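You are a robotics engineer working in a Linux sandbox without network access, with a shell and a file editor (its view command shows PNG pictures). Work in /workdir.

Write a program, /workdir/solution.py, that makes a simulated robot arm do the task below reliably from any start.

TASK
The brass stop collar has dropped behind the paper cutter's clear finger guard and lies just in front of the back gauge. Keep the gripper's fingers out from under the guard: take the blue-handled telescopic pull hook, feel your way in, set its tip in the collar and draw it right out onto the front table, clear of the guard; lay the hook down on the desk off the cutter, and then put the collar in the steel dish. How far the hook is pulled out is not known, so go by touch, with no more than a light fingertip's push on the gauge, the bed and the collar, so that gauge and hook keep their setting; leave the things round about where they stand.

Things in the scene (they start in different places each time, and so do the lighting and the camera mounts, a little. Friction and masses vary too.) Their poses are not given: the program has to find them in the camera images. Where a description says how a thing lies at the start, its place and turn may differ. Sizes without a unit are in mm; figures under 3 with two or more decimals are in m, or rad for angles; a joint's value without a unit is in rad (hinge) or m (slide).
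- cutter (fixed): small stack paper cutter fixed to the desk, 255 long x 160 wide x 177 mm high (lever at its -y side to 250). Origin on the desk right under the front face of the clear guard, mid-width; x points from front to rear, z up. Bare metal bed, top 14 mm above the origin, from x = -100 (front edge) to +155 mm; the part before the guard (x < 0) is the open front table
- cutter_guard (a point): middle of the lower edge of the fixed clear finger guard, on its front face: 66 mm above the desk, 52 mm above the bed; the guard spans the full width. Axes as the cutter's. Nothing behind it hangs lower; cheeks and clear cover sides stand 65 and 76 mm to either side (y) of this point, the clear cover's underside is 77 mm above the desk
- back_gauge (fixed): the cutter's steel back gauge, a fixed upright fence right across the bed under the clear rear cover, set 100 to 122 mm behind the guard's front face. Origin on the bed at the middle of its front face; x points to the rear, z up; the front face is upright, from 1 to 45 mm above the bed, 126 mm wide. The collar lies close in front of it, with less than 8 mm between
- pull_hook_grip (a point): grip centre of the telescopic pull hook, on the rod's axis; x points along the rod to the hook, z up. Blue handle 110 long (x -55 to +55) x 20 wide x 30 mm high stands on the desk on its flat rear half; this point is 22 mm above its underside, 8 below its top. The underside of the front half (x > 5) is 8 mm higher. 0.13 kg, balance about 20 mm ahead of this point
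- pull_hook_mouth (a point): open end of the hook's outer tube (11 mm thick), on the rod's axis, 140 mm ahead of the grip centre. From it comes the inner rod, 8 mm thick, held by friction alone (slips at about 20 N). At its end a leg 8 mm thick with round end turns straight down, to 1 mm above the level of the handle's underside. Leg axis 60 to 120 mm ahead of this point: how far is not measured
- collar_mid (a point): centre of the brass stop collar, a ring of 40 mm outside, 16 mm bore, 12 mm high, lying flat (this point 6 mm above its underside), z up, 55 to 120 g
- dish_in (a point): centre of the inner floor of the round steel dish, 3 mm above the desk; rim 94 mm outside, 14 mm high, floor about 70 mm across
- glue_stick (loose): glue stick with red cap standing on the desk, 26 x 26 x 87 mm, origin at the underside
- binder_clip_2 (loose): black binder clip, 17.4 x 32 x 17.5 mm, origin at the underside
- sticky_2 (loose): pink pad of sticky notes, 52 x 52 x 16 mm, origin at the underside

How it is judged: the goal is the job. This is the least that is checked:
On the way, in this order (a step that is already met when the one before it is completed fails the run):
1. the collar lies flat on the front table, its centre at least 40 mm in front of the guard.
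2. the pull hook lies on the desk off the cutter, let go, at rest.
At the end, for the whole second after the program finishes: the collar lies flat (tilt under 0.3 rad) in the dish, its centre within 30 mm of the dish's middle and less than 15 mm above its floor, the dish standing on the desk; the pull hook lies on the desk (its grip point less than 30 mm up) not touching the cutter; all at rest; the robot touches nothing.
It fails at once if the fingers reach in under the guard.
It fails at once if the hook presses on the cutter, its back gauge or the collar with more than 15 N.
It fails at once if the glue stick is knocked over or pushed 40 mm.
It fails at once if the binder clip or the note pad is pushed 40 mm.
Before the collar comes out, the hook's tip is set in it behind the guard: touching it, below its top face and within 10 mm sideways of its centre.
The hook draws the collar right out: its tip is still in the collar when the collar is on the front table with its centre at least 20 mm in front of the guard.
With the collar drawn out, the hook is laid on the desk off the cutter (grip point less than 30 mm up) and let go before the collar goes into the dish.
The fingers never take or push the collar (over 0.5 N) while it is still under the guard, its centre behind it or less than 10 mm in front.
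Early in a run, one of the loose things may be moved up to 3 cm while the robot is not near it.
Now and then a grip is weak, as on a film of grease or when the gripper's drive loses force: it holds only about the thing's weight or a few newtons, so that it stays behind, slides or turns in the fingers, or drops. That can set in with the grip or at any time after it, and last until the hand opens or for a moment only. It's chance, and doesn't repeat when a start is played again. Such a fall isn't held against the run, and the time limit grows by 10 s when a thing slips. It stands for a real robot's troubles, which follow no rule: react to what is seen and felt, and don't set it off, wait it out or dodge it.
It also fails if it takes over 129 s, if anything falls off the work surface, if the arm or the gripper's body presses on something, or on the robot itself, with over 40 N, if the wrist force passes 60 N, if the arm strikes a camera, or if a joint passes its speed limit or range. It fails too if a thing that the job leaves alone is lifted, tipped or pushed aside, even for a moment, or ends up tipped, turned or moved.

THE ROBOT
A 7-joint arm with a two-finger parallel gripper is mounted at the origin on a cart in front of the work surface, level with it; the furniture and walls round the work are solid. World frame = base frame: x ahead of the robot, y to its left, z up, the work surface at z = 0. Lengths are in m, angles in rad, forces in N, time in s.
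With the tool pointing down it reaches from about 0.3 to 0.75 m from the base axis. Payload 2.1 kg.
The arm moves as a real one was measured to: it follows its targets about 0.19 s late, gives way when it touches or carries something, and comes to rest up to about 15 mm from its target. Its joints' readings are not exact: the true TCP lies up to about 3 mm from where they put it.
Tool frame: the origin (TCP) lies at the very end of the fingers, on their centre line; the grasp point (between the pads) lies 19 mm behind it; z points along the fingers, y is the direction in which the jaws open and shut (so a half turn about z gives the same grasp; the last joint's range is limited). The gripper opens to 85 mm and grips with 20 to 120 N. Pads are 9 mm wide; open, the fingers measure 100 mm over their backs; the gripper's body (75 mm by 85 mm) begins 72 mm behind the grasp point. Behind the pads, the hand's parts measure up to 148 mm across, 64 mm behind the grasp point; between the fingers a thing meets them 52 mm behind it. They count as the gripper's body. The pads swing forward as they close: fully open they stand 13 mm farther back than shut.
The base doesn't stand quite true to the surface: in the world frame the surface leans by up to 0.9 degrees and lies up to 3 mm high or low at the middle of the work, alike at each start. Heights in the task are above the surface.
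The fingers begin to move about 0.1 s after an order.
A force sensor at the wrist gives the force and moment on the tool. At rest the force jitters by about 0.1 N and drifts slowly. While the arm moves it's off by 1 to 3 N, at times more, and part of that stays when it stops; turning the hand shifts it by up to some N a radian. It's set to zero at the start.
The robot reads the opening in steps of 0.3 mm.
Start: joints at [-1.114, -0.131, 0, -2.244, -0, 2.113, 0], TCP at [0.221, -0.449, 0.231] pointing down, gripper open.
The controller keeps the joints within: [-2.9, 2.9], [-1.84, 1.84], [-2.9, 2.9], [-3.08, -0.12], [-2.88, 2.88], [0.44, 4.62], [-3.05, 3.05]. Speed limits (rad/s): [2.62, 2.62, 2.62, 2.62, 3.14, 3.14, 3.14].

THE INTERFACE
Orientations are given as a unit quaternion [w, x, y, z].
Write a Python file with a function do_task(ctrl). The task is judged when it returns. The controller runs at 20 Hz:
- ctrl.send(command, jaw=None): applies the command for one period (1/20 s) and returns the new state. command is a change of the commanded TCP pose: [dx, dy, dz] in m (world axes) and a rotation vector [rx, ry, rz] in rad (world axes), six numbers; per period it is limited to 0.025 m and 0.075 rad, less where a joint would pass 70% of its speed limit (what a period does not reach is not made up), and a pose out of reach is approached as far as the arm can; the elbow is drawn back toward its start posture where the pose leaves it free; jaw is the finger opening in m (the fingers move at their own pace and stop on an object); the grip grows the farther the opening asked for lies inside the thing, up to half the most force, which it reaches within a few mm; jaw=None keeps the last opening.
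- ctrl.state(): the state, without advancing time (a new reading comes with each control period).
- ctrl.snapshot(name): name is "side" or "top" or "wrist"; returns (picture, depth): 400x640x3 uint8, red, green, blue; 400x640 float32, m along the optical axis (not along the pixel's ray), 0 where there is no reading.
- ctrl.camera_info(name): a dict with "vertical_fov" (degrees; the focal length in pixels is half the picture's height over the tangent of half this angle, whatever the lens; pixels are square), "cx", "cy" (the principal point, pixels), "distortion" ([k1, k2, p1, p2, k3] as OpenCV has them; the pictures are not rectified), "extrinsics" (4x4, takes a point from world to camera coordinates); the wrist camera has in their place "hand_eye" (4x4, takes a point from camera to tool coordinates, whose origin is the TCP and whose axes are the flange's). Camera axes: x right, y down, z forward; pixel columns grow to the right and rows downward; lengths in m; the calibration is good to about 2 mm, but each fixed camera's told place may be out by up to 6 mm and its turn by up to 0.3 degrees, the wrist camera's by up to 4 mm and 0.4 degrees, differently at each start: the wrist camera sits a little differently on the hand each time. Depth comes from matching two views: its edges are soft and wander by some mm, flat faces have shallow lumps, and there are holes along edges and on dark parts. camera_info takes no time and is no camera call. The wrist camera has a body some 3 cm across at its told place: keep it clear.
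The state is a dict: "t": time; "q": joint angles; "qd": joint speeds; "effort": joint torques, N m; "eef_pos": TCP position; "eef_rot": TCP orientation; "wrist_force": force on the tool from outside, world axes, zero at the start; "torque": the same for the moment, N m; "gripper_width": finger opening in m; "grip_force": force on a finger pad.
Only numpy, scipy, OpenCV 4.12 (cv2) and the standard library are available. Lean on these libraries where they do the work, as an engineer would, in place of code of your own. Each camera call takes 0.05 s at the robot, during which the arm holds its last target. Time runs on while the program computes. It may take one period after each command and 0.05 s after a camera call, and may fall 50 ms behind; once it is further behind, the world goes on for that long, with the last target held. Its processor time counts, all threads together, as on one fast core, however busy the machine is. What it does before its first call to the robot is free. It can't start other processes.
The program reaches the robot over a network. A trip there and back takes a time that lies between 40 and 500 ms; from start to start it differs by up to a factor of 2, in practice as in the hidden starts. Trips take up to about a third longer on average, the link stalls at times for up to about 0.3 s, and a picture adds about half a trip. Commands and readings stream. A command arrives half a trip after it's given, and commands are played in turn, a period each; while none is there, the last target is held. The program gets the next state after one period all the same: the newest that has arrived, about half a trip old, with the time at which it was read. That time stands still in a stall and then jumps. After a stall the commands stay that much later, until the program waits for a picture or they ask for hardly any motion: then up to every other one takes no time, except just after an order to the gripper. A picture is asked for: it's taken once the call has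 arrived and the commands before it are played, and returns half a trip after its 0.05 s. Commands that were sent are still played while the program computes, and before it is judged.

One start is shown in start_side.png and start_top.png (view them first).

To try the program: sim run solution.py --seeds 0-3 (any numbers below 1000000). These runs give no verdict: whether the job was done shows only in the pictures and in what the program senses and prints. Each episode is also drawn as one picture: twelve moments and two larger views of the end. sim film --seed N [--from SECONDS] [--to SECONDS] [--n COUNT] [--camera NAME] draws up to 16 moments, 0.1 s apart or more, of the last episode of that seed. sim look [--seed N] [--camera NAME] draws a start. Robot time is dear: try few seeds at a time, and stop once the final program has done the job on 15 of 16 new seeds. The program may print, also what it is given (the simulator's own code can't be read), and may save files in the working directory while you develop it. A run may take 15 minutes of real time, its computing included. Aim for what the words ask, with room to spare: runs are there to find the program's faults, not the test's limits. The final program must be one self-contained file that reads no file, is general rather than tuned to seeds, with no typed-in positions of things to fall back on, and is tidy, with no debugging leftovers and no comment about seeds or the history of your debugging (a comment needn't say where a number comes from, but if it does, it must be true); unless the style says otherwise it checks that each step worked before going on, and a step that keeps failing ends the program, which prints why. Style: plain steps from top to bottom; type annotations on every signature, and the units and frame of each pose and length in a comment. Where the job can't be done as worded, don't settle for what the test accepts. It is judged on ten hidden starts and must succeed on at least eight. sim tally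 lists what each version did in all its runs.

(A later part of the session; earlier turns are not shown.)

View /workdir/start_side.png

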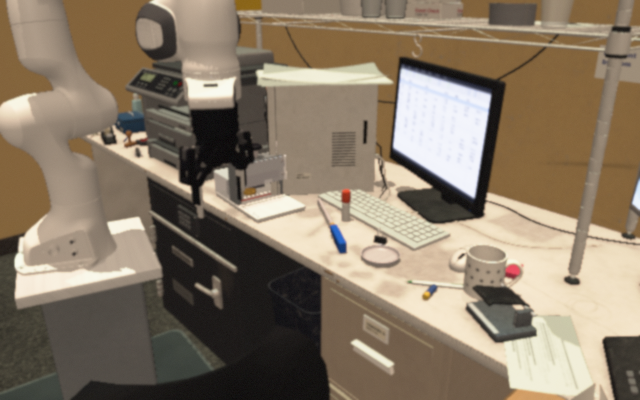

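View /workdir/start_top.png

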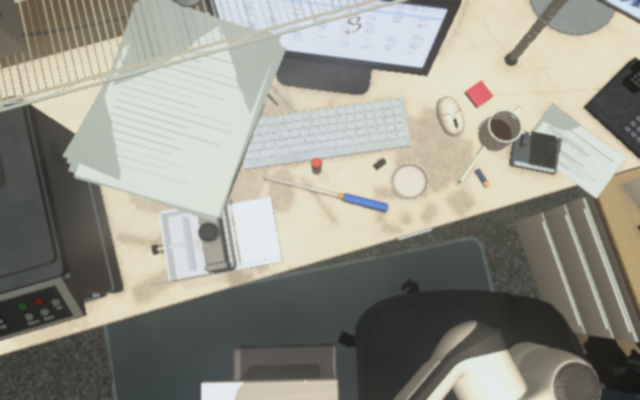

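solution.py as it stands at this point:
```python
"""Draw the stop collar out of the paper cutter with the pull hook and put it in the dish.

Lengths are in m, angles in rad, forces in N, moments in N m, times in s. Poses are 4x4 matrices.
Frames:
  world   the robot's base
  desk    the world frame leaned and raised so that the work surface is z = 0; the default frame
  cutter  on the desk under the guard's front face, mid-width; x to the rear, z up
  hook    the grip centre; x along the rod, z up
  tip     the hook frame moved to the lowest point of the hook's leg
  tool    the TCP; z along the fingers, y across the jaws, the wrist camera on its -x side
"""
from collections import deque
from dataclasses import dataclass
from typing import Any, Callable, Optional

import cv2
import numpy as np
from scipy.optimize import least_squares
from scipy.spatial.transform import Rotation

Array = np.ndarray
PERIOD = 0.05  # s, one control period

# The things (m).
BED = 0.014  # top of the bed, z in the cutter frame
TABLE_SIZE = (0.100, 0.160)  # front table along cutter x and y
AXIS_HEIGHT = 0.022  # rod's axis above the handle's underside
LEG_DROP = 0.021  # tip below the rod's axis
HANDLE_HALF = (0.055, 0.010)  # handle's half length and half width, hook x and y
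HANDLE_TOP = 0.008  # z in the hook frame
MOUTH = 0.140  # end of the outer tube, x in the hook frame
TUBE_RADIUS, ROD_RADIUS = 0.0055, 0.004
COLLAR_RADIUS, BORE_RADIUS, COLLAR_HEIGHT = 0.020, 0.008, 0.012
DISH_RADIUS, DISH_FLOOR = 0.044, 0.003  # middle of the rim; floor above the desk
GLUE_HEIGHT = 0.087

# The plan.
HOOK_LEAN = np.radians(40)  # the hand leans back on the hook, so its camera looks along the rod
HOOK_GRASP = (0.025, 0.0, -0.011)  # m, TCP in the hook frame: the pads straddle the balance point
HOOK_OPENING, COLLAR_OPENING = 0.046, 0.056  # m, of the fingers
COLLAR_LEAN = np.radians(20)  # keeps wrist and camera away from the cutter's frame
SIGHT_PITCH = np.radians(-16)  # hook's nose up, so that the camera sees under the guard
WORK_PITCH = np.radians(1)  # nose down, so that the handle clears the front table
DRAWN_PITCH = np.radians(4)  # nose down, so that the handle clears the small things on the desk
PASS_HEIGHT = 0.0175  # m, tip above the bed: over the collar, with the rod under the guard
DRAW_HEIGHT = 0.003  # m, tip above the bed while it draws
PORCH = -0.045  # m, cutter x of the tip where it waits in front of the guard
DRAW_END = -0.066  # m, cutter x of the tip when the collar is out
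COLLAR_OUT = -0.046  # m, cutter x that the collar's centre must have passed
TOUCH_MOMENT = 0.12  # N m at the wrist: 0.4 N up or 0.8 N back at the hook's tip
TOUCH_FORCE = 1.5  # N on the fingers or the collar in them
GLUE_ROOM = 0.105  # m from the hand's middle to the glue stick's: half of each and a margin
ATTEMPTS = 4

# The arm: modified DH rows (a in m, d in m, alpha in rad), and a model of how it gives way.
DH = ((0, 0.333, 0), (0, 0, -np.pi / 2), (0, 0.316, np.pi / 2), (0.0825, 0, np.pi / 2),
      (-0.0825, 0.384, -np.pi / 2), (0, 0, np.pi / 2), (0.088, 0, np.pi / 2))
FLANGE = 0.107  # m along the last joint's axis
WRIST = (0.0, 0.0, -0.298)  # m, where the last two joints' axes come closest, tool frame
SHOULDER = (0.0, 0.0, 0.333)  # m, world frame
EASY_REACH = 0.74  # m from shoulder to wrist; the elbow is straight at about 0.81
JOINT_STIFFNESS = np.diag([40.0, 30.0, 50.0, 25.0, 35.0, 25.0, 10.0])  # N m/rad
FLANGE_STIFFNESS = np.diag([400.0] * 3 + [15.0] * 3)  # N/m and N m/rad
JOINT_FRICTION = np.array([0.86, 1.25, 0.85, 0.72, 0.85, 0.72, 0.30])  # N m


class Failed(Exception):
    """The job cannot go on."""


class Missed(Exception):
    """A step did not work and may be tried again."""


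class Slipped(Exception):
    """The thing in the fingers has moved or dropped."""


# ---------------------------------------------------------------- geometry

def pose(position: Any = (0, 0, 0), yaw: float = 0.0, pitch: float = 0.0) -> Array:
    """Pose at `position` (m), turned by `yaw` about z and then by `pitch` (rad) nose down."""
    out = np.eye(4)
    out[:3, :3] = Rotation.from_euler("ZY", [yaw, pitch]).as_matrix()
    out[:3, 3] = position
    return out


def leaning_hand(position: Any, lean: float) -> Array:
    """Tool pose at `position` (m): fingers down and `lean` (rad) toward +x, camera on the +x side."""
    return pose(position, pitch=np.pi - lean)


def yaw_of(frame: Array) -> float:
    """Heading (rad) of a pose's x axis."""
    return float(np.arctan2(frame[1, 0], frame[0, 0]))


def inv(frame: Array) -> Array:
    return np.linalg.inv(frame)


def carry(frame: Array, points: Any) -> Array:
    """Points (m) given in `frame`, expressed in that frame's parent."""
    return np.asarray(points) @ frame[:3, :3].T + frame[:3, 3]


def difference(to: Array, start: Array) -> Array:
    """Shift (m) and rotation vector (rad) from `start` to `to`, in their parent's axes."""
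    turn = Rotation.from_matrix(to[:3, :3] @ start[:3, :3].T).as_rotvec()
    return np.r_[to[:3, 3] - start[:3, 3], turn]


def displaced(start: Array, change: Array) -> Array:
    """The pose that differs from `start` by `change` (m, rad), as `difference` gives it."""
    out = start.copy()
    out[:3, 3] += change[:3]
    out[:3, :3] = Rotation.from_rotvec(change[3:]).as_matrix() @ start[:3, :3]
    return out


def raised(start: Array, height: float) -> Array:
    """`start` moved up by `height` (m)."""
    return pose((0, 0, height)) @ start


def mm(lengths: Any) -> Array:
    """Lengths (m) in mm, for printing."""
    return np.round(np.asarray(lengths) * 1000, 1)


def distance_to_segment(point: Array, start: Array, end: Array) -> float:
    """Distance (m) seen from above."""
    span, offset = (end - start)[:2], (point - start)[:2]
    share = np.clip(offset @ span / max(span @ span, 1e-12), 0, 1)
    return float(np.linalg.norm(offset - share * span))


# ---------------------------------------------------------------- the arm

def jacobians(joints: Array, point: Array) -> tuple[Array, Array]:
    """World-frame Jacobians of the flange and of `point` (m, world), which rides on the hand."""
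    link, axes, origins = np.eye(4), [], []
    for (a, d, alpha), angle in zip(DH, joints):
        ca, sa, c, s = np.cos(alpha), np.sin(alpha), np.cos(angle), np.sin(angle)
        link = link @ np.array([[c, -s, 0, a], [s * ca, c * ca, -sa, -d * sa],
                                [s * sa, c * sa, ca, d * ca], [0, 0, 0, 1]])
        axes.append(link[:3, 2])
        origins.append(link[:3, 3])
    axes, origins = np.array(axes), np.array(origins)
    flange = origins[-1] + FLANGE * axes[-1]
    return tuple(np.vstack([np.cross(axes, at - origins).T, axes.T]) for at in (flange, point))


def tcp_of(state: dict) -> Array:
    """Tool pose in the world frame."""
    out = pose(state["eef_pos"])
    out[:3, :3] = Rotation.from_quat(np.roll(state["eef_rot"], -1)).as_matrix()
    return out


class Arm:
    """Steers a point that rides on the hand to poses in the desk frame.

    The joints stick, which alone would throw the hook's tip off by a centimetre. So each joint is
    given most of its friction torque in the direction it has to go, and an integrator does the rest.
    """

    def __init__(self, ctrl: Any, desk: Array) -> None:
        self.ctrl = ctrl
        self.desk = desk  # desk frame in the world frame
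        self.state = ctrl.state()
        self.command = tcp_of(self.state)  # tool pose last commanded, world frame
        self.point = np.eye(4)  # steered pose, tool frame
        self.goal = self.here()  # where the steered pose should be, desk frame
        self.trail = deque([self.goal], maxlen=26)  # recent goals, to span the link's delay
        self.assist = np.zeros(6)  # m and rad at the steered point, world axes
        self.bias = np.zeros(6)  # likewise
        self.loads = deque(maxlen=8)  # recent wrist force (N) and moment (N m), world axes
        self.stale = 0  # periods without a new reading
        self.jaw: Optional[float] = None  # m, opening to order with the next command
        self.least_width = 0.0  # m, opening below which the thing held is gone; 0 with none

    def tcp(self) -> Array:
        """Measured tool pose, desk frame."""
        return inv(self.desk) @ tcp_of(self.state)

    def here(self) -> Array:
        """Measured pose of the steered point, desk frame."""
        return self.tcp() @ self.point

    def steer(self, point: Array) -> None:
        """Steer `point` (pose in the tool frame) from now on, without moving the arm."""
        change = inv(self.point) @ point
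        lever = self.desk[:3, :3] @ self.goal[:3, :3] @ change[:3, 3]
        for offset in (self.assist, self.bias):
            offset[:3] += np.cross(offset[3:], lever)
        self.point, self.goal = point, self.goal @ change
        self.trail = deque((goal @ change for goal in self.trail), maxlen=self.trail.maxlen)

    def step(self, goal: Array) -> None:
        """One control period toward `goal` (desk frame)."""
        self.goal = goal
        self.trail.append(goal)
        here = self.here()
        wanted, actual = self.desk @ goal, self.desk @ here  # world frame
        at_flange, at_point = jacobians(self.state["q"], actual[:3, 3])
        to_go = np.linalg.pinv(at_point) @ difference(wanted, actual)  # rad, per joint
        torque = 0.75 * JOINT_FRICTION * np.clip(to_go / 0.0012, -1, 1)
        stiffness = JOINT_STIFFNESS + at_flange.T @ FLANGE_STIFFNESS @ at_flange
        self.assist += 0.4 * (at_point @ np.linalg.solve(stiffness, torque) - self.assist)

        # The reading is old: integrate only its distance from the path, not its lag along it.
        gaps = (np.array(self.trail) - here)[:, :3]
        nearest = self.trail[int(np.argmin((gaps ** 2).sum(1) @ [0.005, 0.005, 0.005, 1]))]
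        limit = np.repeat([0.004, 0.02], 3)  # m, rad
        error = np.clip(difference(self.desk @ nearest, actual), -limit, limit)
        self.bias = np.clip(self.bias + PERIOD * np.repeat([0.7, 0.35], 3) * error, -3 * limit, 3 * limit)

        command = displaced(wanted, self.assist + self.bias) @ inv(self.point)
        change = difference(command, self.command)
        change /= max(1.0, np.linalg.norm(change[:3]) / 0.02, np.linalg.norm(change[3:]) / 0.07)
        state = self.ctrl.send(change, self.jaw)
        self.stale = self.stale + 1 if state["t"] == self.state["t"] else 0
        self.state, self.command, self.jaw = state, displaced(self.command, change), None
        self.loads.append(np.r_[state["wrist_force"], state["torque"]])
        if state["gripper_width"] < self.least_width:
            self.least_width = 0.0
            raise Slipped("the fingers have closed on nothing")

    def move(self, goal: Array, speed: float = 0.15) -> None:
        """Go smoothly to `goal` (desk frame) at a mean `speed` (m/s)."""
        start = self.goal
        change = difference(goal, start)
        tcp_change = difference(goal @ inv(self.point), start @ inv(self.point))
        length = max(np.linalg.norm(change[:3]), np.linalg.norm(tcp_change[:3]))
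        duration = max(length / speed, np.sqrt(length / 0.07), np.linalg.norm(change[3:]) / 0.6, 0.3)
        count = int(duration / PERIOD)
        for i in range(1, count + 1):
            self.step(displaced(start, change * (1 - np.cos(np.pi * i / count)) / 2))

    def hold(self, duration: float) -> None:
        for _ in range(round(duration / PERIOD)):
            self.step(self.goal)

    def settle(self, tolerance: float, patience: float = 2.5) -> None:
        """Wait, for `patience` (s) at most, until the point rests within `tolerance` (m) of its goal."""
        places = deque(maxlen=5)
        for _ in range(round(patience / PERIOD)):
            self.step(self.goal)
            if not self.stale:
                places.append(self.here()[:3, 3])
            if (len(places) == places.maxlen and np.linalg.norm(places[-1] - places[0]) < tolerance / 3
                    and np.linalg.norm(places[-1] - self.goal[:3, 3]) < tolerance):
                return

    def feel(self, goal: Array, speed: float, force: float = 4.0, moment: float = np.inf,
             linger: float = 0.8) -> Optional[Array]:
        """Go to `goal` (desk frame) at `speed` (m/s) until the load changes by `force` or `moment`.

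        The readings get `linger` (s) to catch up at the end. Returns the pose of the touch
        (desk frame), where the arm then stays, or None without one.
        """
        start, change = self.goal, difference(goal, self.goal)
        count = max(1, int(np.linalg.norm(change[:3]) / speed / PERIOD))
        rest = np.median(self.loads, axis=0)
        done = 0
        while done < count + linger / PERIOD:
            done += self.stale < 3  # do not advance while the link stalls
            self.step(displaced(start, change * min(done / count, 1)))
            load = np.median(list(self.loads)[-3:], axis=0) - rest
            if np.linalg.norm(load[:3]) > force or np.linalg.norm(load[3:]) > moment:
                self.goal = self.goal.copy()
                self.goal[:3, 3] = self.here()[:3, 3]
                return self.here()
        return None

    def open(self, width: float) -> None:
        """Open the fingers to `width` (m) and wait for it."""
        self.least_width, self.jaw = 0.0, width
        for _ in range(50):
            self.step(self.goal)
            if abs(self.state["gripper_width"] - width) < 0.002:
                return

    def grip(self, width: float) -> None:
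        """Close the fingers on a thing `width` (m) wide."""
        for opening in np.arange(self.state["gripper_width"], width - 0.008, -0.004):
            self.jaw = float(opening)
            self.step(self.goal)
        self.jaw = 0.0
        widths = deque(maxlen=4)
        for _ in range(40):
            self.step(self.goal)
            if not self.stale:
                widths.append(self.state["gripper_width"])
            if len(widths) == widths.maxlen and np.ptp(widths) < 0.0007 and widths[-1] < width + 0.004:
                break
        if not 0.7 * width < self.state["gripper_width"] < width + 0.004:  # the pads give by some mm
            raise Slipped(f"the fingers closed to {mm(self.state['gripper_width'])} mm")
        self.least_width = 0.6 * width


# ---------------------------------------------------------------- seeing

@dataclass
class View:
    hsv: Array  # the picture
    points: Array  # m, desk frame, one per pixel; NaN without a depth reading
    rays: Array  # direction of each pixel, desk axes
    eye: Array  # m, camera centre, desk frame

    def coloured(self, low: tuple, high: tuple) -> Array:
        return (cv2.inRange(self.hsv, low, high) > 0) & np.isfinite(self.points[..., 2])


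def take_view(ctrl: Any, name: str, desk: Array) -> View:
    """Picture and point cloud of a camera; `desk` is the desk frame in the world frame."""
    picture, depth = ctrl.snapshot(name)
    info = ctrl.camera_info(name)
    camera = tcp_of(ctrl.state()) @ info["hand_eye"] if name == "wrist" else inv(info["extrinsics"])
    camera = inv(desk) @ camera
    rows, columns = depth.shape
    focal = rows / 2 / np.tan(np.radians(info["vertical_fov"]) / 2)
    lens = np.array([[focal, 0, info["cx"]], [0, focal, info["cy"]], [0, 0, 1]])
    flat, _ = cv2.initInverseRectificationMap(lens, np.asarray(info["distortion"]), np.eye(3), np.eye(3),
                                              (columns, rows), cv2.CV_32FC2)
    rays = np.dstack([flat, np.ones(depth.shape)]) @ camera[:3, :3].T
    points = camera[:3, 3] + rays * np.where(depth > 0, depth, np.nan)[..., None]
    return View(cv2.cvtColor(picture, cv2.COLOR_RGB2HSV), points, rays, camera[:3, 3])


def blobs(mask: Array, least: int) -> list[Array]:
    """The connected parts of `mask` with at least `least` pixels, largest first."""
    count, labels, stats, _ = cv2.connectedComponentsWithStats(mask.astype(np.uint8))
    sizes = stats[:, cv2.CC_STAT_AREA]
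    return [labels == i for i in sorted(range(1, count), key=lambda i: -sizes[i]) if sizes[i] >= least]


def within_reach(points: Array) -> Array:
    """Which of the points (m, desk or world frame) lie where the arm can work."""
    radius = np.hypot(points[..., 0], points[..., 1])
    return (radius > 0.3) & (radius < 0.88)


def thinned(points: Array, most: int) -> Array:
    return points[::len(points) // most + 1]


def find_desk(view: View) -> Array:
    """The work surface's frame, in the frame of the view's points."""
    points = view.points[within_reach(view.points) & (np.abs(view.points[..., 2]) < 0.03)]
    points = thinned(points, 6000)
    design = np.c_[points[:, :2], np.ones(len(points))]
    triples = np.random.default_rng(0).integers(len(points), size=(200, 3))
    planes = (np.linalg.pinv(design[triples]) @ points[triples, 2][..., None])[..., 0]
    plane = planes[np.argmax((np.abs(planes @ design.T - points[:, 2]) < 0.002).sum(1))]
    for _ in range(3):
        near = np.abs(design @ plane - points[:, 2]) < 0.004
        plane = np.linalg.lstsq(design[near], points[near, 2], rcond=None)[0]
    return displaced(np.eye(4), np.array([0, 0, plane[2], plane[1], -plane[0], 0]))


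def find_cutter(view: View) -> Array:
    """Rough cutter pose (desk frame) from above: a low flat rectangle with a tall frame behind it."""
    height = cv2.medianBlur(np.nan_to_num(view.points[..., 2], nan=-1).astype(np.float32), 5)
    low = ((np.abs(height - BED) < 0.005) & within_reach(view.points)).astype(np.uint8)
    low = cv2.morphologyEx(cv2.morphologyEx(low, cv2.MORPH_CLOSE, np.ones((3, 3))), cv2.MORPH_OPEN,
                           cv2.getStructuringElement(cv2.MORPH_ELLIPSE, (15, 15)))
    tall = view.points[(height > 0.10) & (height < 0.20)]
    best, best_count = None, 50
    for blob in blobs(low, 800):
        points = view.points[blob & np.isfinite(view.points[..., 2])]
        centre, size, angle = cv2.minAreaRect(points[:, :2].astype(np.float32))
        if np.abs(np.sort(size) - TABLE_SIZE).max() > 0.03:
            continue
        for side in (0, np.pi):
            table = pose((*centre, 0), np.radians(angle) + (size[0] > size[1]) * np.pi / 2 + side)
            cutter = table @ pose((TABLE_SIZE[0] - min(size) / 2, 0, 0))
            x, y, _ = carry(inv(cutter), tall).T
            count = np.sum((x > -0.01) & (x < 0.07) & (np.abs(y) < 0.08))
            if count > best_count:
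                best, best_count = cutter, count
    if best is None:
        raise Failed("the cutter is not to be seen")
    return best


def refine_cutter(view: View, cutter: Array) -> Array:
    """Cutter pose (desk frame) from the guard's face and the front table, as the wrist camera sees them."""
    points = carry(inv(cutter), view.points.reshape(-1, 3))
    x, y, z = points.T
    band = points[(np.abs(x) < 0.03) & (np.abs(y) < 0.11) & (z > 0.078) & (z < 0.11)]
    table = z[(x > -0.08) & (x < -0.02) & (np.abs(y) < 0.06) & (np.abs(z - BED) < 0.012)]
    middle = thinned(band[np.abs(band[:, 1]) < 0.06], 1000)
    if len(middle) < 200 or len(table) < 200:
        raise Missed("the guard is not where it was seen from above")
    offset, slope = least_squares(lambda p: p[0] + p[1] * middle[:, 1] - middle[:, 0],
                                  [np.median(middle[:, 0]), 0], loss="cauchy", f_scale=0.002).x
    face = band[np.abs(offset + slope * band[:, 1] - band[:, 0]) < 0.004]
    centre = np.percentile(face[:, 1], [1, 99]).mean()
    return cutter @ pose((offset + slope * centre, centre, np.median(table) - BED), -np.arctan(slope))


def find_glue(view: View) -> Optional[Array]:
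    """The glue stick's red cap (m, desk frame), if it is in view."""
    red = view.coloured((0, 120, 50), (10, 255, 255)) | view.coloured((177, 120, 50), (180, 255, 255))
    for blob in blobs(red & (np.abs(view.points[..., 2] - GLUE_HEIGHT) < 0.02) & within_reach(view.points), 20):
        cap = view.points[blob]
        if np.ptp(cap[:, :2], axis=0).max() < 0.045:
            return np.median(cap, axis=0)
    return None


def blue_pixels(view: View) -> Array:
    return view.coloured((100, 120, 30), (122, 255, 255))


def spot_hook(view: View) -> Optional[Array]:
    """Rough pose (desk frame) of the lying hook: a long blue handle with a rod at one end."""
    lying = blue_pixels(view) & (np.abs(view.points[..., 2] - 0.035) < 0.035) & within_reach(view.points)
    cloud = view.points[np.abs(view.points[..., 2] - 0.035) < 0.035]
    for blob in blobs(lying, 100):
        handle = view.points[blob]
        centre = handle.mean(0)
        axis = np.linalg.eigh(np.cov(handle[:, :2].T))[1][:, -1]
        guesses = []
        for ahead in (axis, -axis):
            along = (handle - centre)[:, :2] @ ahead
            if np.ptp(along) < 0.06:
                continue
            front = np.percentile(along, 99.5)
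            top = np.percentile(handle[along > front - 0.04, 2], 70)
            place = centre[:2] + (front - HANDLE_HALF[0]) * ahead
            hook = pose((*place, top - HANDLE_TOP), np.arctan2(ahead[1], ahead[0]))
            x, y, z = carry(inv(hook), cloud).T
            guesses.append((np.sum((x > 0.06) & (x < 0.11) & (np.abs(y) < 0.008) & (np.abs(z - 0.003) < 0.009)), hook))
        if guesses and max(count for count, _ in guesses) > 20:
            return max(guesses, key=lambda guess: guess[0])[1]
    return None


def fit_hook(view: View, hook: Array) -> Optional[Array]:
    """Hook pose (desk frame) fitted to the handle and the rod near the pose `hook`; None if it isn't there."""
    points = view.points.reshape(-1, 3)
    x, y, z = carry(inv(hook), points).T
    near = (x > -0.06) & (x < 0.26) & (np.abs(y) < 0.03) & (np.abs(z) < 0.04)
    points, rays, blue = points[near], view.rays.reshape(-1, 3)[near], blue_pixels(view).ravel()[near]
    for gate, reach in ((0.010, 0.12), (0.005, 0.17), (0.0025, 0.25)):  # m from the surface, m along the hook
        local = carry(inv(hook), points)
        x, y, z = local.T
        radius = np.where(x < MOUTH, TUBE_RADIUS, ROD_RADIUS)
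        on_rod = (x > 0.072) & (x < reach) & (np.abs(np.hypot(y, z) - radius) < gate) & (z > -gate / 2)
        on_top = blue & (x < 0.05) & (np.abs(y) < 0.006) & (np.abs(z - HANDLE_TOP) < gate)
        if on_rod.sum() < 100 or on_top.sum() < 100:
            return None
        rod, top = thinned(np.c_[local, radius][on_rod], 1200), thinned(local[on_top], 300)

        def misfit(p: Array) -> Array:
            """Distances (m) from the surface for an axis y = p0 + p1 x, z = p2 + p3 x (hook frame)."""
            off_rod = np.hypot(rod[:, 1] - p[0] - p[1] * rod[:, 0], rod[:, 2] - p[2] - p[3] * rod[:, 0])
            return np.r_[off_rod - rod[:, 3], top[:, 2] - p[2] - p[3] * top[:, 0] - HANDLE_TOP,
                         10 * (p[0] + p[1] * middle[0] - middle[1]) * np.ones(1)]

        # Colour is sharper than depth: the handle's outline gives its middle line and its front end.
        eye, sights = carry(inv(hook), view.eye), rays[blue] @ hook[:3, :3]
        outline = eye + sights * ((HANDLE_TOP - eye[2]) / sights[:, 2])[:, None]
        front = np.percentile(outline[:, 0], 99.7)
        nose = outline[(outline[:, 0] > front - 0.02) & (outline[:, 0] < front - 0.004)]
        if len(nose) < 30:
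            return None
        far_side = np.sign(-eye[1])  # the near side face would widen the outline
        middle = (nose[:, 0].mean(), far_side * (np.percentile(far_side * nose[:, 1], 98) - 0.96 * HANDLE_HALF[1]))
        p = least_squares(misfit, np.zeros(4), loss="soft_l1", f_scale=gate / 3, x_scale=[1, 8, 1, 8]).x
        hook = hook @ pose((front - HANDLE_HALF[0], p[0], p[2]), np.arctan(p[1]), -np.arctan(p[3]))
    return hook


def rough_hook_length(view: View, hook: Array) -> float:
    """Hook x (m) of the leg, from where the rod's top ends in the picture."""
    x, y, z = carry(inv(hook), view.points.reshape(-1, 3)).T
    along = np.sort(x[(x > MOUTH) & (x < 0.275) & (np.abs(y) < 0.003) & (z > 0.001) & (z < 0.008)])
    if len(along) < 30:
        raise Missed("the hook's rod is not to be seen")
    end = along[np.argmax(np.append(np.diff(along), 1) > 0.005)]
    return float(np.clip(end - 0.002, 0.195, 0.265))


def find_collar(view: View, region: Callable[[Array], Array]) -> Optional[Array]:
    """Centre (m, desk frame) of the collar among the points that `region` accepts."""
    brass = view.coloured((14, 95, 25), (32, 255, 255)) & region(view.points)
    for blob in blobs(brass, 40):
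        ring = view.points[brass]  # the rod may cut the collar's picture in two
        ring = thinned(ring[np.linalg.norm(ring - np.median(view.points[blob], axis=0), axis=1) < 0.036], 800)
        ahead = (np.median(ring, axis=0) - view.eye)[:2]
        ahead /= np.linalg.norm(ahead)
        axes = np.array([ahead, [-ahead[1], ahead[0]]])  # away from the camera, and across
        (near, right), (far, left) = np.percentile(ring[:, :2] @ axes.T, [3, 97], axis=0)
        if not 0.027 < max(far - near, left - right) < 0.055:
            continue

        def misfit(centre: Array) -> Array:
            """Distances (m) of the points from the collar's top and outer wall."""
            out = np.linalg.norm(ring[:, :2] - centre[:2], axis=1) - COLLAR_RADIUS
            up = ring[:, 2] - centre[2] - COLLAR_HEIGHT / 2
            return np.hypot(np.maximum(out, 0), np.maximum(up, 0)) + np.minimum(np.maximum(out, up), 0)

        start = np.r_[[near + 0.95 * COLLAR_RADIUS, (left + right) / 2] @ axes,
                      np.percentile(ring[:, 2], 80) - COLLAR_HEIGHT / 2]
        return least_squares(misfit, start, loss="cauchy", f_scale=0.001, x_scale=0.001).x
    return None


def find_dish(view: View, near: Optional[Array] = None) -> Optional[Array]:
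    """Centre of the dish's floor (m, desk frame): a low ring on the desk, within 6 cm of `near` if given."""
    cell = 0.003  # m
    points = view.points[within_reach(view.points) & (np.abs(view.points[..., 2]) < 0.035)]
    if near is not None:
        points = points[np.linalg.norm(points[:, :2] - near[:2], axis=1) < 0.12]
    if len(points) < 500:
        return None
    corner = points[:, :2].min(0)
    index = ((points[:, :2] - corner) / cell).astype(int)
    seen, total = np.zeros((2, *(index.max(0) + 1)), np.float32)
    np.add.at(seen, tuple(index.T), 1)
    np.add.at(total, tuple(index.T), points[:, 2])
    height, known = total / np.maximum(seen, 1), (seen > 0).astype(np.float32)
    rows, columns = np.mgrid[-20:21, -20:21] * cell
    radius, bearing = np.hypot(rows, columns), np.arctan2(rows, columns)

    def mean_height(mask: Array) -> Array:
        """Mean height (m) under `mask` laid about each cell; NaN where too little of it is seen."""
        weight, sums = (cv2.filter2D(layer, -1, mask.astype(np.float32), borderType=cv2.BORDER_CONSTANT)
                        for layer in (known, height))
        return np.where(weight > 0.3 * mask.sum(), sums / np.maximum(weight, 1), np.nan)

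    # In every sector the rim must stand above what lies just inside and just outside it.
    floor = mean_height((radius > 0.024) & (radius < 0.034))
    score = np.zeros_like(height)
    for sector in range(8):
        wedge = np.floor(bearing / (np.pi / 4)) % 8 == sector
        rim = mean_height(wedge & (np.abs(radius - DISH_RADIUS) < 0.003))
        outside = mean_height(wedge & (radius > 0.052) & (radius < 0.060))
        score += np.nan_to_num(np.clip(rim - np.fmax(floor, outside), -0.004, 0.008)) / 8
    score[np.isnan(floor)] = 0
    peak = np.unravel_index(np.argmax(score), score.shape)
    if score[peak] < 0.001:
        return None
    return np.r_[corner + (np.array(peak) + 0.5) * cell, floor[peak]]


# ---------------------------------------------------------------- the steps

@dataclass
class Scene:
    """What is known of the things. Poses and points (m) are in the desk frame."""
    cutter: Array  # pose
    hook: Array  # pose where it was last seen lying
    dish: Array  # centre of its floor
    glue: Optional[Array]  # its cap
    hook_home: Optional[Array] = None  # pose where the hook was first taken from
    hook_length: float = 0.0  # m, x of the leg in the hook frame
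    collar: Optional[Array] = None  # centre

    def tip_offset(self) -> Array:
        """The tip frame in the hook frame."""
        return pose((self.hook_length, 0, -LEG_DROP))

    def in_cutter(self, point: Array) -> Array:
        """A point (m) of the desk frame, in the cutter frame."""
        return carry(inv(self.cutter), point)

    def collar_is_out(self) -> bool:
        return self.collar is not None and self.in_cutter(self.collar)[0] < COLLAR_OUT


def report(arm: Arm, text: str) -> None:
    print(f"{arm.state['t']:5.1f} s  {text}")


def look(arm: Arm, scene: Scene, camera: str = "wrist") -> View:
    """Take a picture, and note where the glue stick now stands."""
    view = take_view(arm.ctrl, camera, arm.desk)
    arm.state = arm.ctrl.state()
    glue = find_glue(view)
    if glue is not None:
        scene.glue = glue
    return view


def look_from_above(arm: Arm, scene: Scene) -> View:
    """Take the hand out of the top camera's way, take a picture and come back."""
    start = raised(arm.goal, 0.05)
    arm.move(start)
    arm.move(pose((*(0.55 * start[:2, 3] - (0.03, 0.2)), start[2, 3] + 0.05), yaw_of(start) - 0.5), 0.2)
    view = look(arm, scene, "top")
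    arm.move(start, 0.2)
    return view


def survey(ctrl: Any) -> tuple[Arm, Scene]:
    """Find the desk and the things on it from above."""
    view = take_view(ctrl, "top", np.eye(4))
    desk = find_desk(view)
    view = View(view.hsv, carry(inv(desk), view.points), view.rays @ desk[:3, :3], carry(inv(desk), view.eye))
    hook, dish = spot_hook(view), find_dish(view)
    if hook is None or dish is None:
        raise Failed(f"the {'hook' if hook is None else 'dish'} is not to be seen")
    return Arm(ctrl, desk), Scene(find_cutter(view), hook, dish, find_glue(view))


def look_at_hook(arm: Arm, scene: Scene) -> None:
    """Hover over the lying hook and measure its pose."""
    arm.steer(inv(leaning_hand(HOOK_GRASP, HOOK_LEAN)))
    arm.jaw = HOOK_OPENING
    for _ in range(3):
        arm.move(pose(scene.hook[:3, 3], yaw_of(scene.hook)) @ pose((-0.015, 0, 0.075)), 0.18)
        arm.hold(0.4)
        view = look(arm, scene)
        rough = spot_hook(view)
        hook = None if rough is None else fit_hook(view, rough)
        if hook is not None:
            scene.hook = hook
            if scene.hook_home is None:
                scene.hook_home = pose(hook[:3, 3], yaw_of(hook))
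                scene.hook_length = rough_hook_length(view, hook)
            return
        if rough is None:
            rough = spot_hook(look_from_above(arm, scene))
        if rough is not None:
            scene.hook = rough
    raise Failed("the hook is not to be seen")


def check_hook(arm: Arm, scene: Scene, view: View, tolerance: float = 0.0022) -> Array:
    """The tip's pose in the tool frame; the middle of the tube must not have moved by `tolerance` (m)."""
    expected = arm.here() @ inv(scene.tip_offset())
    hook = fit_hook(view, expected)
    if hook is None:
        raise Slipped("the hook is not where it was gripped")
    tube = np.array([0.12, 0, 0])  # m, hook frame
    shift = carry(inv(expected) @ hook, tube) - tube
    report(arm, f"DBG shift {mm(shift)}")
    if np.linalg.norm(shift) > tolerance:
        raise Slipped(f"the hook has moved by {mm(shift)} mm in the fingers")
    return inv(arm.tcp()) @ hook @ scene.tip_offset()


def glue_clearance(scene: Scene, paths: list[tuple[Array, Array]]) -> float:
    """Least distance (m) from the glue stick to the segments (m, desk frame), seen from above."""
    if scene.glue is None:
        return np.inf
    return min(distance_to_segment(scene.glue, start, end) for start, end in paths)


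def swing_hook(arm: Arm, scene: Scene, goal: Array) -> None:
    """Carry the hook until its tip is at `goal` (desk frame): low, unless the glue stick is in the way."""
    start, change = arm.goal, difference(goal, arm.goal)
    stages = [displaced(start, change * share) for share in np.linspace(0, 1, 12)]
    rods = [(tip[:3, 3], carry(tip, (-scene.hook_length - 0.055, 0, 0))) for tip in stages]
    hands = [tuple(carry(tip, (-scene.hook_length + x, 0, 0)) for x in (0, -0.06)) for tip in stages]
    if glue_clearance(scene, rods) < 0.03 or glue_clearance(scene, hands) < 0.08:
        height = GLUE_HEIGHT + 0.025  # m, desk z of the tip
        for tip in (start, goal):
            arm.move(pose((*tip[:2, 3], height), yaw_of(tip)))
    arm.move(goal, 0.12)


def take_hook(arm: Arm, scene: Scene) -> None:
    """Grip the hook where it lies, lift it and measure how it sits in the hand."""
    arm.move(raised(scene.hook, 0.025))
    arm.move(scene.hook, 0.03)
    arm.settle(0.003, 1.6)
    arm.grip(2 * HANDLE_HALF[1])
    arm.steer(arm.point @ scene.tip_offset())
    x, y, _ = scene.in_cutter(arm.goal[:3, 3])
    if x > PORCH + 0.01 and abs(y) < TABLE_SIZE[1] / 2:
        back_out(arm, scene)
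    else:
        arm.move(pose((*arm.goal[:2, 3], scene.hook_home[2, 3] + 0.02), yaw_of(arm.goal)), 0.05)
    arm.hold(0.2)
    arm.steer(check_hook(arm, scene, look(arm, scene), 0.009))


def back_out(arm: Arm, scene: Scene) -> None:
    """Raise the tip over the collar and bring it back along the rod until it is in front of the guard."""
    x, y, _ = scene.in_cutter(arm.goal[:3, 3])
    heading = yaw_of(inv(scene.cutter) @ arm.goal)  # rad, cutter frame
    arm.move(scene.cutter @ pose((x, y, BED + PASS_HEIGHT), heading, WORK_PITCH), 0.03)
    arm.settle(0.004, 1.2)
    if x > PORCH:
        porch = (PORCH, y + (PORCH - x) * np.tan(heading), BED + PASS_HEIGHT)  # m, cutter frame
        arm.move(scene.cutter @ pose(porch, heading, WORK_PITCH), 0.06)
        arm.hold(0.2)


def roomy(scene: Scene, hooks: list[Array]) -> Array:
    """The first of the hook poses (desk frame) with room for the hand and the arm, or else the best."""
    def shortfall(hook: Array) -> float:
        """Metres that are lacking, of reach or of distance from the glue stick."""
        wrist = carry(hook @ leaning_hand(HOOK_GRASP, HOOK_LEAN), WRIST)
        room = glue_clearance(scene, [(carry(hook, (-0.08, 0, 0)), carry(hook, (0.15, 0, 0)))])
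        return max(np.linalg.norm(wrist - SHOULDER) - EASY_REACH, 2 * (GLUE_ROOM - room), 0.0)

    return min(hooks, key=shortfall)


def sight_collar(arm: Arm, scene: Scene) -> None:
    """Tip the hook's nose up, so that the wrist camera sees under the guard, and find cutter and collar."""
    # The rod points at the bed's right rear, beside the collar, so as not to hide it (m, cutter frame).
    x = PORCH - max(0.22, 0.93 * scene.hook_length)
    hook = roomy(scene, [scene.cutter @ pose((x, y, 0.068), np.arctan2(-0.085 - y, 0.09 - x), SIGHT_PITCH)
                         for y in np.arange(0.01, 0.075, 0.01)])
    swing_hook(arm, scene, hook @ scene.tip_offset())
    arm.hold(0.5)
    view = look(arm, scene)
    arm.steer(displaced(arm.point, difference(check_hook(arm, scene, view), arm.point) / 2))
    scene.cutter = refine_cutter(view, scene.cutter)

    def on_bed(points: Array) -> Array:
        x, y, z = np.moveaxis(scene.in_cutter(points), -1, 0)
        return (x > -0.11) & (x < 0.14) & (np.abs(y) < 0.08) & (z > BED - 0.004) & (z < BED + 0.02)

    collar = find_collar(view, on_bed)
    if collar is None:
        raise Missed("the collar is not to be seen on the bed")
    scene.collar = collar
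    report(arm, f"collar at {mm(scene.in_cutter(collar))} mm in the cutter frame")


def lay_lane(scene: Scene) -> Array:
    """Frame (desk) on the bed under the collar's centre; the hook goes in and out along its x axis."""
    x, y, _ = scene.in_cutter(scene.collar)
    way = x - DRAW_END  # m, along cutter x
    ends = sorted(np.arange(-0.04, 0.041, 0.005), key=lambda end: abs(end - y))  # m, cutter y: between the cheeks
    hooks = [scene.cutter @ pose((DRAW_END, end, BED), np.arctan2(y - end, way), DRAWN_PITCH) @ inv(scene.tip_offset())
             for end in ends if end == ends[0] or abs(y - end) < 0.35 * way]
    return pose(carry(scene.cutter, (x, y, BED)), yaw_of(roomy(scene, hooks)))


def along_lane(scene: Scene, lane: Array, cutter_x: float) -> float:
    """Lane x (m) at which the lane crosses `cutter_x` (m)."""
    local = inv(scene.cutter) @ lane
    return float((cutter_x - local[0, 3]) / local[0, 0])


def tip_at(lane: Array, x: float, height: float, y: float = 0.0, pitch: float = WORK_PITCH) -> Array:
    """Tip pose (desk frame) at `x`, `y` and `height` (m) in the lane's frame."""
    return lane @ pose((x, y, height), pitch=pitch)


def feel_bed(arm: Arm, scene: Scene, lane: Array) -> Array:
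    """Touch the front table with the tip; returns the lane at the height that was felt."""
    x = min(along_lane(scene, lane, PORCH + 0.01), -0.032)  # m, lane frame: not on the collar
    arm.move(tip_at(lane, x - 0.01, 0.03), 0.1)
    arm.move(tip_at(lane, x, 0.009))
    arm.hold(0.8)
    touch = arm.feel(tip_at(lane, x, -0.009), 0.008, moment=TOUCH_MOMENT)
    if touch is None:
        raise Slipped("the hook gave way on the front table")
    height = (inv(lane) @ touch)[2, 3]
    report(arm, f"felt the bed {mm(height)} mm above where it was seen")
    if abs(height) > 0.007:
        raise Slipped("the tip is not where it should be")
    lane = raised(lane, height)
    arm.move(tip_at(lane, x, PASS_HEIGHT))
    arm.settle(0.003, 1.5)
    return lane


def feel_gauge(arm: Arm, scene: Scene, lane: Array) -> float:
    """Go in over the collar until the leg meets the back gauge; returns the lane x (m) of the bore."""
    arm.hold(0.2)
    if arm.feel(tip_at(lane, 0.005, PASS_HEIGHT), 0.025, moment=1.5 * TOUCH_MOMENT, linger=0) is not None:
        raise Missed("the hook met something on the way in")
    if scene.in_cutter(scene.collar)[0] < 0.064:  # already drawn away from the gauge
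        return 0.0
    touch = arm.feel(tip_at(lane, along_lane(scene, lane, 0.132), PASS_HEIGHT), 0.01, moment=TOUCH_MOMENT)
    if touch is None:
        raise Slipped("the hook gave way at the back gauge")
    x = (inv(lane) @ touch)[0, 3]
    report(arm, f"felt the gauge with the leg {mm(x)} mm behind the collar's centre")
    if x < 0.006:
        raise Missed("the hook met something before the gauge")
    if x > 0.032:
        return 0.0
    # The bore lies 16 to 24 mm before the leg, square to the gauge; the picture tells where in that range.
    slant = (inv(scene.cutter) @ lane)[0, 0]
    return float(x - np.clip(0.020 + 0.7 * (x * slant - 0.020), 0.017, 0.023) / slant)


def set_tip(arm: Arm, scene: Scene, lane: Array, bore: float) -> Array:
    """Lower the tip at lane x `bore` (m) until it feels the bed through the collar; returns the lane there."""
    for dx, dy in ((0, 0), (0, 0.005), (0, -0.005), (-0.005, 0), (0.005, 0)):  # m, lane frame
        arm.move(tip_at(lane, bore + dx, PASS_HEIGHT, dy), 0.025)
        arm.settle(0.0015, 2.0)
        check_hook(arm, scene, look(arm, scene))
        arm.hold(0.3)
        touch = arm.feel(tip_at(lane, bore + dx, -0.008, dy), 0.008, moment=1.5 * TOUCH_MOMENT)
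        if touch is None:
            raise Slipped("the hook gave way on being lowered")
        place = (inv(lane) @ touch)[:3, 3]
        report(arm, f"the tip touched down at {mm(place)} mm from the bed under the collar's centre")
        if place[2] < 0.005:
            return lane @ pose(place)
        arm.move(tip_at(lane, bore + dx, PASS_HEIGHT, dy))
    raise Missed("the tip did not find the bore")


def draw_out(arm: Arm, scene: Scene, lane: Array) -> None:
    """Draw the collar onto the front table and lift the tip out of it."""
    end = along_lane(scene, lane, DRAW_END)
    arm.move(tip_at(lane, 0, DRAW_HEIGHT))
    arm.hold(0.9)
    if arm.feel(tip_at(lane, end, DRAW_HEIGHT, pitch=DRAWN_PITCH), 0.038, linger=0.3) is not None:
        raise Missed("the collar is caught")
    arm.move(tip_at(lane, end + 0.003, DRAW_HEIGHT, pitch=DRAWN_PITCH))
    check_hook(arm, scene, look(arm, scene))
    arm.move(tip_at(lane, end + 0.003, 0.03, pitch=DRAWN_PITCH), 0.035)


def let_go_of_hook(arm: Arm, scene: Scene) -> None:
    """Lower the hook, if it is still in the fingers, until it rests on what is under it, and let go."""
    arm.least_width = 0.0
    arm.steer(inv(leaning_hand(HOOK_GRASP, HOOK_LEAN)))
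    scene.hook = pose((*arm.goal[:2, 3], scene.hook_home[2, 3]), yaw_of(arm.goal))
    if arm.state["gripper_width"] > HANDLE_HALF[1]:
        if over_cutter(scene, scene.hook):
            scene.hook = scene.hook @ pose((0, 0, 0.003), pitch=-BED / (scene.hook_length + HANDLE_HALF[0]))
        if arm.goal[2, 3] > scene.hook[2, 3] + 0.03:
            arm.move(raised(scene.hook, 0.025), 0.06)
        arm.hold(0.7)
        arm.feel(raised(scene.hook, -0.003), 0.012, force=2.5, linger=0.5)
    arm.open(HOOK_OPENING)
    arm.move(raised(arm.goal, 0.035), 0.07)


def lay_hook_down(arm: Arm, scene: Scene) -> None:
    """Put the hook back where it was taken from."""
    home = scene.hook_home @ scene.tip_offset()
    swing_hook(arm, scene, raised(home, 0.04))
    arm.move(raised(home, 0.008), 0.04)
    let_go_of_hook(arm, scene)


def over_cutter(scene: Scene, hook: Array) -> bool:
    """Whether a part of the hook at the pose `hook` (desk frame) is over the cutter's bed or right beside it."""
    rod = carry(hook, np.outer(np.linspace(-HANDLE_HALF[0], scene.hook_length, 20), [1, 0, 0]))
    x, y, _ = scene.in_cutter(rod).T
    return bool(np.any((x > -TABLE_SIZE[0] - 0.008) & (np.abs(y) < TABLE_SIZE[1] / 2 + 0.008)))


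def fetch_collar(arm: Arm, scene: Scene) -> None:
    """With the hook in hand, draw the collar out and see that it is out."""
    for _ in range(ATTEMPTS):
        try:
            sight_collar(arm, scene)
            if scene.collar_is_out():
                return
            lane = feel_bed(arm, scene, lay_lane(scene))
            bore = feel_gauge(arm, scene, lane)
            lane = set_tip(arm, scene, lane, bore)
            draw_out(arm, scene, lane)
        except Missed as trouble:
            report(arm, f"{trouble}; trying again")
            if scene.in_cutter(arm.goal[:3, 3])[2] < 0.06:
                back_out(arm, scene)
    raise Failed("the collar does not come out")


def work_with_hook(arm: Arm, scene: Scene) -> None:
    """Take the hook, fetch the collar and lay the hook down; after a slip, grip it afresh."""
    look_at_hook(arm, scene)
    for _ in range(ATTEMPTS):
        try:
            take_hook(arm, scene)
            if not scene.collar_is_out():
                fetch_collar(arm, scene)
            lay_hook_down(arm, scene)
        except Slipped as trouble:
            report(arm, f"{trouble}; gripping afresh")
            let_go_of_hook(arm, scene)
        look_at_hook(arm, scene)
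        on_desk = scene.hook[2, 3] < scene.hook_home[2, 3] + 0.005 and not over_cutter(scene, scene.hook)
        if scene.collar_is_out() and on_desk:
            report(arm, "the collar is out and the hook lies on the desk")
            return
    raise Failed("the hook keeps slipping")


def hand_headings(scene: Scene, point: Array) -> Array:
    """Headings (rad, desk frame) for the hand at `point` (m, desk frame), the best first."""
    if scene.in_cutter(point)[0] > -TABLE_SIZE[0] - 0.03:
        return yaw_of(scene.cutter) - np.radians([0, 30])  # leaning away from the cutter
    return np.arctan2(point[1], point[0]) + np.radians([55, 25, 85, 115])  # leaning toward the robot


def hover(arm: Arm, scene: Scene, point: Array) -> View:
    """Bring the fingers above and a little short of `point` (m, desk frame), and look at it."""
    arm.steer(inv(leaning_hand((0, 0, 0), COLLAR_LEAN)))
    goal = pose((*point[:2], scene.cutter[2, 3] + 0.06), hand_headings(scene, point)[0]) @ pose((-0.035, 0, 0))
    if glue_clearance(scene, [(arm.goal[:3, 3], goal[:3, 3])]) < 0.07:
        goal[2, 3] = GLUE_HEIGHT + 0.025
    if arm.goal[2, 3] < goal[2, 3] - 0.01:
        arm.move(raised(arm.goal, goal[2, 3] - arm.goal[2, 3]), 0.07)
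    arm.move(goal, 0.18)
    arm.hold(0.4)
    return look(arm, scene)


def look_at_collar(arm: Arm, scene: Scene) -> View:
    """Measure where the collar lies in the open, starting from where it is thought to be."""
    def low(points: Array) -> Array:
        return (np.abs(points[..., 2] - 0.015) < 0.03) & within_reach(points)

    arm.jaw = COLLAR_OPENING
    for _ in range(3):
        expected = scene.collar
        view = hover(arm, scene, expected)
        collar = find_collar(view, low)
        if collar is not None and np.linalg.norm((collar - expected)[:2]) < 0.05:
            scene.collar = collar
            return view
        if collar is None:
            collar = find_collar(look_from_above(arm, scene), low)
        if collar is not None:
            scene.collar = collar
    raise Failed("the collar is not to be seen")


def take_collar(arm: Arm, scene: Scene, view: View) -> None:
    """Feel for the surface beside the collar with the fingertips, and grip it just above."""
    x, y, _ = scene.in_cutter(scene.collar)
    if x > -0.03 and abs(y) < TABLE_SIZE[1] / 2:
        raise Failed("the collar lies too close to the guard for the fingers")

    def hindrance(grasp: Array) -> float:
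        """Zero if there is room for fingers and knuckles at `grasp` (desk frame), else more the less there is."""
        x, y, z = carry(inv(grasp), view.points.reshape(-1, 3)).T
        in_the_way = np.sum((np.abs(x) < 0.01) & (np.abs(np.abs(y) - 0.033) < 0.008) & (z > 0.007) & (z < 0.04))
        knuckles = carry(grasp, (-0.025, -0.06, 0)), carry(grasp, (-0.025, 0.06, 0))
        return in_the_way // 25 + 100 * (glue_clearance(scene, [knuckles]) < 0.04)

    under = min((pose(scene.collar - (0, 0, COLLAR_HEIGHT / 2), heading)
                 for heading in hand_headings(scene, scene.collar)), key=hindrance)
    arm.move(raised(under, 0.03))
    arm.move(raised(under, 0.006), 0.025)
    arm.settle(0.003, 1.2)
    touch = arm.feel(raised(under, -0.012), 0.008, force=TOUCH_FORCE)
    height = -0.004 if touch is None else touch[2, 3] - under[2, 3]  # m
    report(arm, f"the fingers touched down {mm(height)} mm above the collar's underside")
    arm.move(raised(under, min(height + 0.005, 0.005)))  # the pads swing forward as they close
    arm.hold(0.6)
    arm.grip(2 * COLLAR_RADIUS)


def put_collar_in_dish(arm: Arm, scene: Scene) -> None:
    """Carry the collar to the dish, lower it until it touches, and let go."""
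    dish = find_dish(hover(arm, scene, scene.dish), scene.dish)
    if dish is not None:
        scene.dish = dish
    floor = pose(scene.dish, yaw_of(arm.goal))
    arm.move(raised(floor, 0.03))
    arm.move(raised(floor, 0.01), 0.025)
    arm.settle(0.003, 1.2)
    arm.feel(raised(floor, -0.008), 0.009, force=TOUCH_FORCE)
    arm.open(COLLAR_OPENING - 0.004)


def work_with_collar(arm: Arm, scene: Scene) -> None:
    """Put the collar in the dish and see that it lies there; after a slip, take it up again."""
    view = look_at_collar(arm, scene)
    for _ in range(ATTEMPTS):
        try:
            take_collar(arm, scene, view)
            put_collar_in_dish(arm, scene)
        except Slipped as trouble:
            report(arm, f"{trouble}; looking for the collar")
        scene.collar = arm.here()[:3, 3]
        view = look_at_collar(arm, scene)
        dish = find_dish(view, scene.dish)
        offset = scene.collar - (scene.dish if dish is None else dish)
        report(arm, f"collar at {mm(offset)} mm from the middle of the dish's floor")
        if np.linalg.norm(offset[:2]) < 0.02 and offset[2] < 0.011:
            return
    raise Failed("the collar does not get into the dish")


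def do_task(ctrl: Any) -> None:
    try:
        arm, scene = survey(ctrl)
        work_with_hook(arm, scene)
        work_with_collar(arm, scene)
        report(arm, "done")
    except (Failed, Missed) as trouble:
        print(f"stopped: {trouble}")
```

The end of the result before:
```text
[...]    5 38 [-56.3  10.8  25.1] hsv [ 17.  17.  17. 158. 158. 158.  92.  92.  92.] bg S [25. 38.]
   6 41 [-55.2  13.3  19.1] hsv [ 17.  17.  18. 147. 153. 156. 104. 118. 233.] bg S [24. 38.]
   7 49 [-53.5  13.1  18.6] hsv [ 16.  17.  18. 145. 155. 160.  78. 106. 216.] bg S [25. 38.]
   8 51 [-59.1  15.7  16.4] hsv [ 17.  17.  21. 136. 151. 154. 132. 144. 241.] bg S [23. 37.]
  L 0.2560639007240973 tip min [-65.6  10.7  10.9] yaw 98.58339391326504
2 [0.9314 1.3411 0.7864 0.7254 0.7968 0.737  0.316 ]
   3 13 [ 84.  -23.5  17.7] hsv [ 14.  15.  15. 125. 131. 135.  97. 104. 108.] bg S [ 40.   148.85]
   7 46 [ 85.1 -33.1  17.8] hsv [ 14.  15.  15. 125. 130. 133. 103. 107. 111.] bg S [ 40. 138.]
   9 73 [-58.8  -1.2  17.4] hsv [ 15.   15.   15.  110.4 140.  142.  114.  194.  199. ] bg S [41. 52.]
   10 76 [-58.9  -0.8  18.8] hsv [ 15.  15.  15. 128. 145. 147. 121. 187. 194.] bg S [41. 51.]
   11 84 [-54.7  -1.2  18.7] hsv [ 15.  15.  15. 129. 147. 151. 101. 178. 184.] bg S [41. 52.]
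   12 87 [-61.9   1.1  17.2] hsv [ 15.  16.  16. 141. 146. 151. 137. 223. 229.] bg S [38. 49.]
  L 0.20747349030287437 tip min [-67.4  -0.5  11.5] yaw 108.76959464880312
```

```bash
cd /workdir; cat > ed.py <<'E'
import re
s=open('solution.py').read()
def rep(a,b):
    global s
    assert s.count(a)==1,(s.count(a),a)
    s=s.replace(a,b)
def func(name,new):
    global s
    m=re.search(r'^def '+name+r'\(.*?(?=^def |^# -----|^@dataclass|\Z)',s,re.S|re.M);assert m,name
    s=s[:m.start()]+(new.strip('\n')+'\n\n\n' if new else '')+s[m.end():]
def save(): open('solution.py','w').write(s)
E
python3 - <<'E'
from ed import *
rep("[0.86, 1.25, 0.85, 0.72, 0.85, 0.72, 0.30]","[0.93, 1.3, 0.78, 0.77, 0.8, 0.73, 0.31]")
rep("torque = 0.75 *","torque = 0.7 *")
rep("    return float(np.clip(end - 0.002, 0.195, 0.265))","    return float(np.clip(end + 0.002, 0.2, 0.26))  # the top bends away just before the leg")
rep("(14, 95, 25), (32, 255, 255)","(10, 92, 25), (34, 255, 255)")
func('take_hook','''
def take_hook(arm: Arm, scene: Scene) -> None:
    """Grip the hook where it lies, lift it and measure how it sits in the hand."""
    if scene.hook[2, 3] < scene.hook_home[2, 3] - 0.007:
        raise Failed("the hook has fallen on its side")
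    grasp = leaning_hand(HOOK_GRASP, HOOK_LEAN)  # tool pose, hook frame
    x, y, z = scene.in_cutter(carry(scene.hook, HOOK_GRASP))
    if x > -TABLE_SIZE[0] - 0.012 and abs(y) < TABLE_SIZE[1] / 2 + 0.03:  # keep the fingers off the table
        grasp = raised(grasp, np.clip(BED + 0.009 - z, 0, 0.008))
    arm.steer(inv(grasp) @ scene.tip_offset())
    tip = scene.hook @ scene.tip_offset()
    arm.move(raised(tip, 0.025))
    arm.move(tip, 0.03)
    arm.settle(0.003, 1.6)
    arm.grip(2 * HANDLE_HALF[1])
    x, y, _ = scene.in_cutter(tip[:3, 3])
    if x > PORCH + 0.02 and abs(y) < TABLE_SIZE[1] / 2:
        back_out(arm, scene)
    else:
        arm.move(pose((*tip[:2, 3], scene.hook_home[2, 3] + 0.02), yaw_of(tip)), 0.05)
    arm.hold(0.2)
    arm.steer(check_hook(arm, scene, look(arm, scene), 0.009))
''')
rep('''    arm.least_width = 0.0
    arm.steer(inv(leaning_hand(HOOK_GRASP, HOOK_LEAN)))
''','''    arm.least_width = 0.0
    arm.steer(arm.point @ inv(scene.tip_offset()))
''')
rep('''    arm.settle(0.003, 1.5)
    return lane
''','''    arm.hold(0.4)
    check_hook(arm, scene, look(arm, scene))
    arm.settle(0.003, 1.0)
    return lane
''')
rep('''    arm.hold(0.2)
    if arm.feel(tip_at(lane, 0.005''','''    if arm.feel(tip_at(lane, 0.005''')
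rep('''    arm.state = arm.ctrl.state()
    glue''','''    arm.state = arm.ctrl.state()
    arm.loads.extend([np.r_[arm.state["wrist_force"], arm.state["torque"]]] * 2)
    glue''')
rep('''    arm.loads.extend([np.r_[arm.state["wrist_force"], arm.state["torque"]]] * 2)
''','')
save()
E
cat > inj.txt <<'E'

# dev only: force drops to exercise the recovery
_send=_Spy.send
_I={}
def _inj(s,cmd,jaw=None):
    a=_A[0];sc=_S[0];st=a.state;w=st['gripper_width'];held=a.least_width>0
    x,y,z=sc.in_cutter(a.goal[:3,3])
    if 'mode' not in _I: _I.update(mode=MODES[int(abs(sc.dish[0])*1e6)%len(MODES)],n=0,done=set(),deep=False)
    if held and w<.025 and x>.06 and z<.02: _I['deep']=True
    trig={'sight':held and w<.025 and a.goal[2,0]>.26,'draw':held and w<.025 and _I['deep'] and x<.02,'home':held and w<.025 and sc.collar_is_out() and x<-.07,
          'carry':held and w>.028 and x<-.2}
    for m in _I['mode']:
        if trig[m] and m not in _I['done']: _I['done'].add(m);_I['n']=9;_I['w']=w;print('INJECT',m,st['t'])
    if _I['n']>0:
        _I['n']-=1
        if jaw is None: jaw=_I['w']+.008 if _I['n']>0 else 0.
    return _send(s,cmd,jaw)
_Spy.send=_inj
E
cat > goi.sh <<'E'
(cat solution.py wrap.txt; echo "MODES=$2"; cat inj.txt) > dev.py; sim run dev.py --seeds $1
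E
sh goi.sh 3 "[('sight','carry')]"; sh goi.sh 4 "[('draw','home')]"
```

```text
seed 3: ran (112.59 s, 1.98 s of it while the program computed)
  peaks (forces smoothed over 0.04 s; joint_speed as a share of its limit): {'wrist_N': 13.47, 'joint_speed': 0.2}
  printed:
     10.2 s  DBG shift [ 1.3  0.4 -0.5]
    INJECT sight 11.35
     12.8 s  the hook is not where it was gripped; gripping afresh
     22.6 s  DBG shift [ 4.4 -0.6 -0.6]
     25.0 s  DBG shift [ 0.  -0.1 -0.1]
     25.0 s  collar at [ 79.6 -20.3  19.6] mm in the cutter frame
     29.5 s  felt the bed -2.4 mm above where it was seen
     31.5 s  DBG shift [ 0.  0. -0.]
     39.5 s  felt the gauge with the leg 19.3 mm behind the collar's centre
     43.1 s  DBG shift [-0.   0.1 -0. ]
     46.8 s  the tip touched down at [ 0.2  0.1 -0.4] mm from the bed under the collar's centre
     53.2 s  DBG shift [-0.  -0.1  0.2]
     56.4 s  DBG shift [-0.  -0.   0.1]
     56.4 s  collar at [-64.1  -8.4  18.8] mm in the cutter frame
     64.3 s  the collar is out and the hook lies on the desk
     72.5 s  the fingers touched down -2.2 mm above the collar's underside
    INJECT carry 76.3417
     77.7 s  the fingers have closed on nothing; looking for the collar
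     82.7 s  collar at [-69.6 203.6   5. ] mm from the middle of the dish's floor
     85.9 s  the fingers touched down 6.6 mm above the collar's underside
     89.0 s  the fingers closed to 44.7 mm; looking for the collar
     92.1 s  collar at [-73.7 203.7   5.1] mm from the middle of the dish's floor
     96.1 s  the fingers touched down 9.6 mm above the collar's underside
     98.5 s  the fingers closed to 0.0 mm; looking for the collar
    101.5 s  collar at [-42.1 202.    4.7] mm from the middle of the dish's floor
    105.7 s  the fingers touched down 9.4 mm above the collar's underside
    108.0 s  the fingers closed to 6.4 mm; looking for the collar
    110.9 s  collar at [-28.3 180.6   4.6] mm from the middle of the dish's floor
    stopped: the collar does not get into the dish
    d/r003_1563.pkl
seed 3 drawn, picture: /workdir/pics/film_6_3.png
1 run
seed 4: ran (44.96 s, 0.89 s of it while the program computed)
  peaks (forces smoothed over 0.04 s; joint_speed as a share of its limit): {'wrist_N': 7.57, 'joint_speed': 0.2}
  printed:
     10.3 s  DBG shift [ 1.8 -0.1  2.4]
     13.0 s  DBG shift [ 0.  -0.1  0. ]
     13.0 s  collar at [91.6  3.5 19.9] mm in the cutter frame
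     18.1 s  felt the bed -4.7 mm above where it was seen
     19.5 s  DBG shift [-0.   0.1  0.1]
     27.5 s  felt the gauge with the leg 16.2 mm behind the collar's centre
     30.9 s  DBG shift [-0.   0.1  0. ]
     34.5 s  the tip touched down at [-1.1  0.3  0.4] mm from the bed under the collar's centre
    INJECT draw 37.5
     38.6 s  the fingers have closed on nothing; gripping afresh
    stopped: the hook has fallen on its side
    d/r004_1589.pkl
seed 4 drawn, picture: /workdir/pics/film_7_4.png
1 run
```

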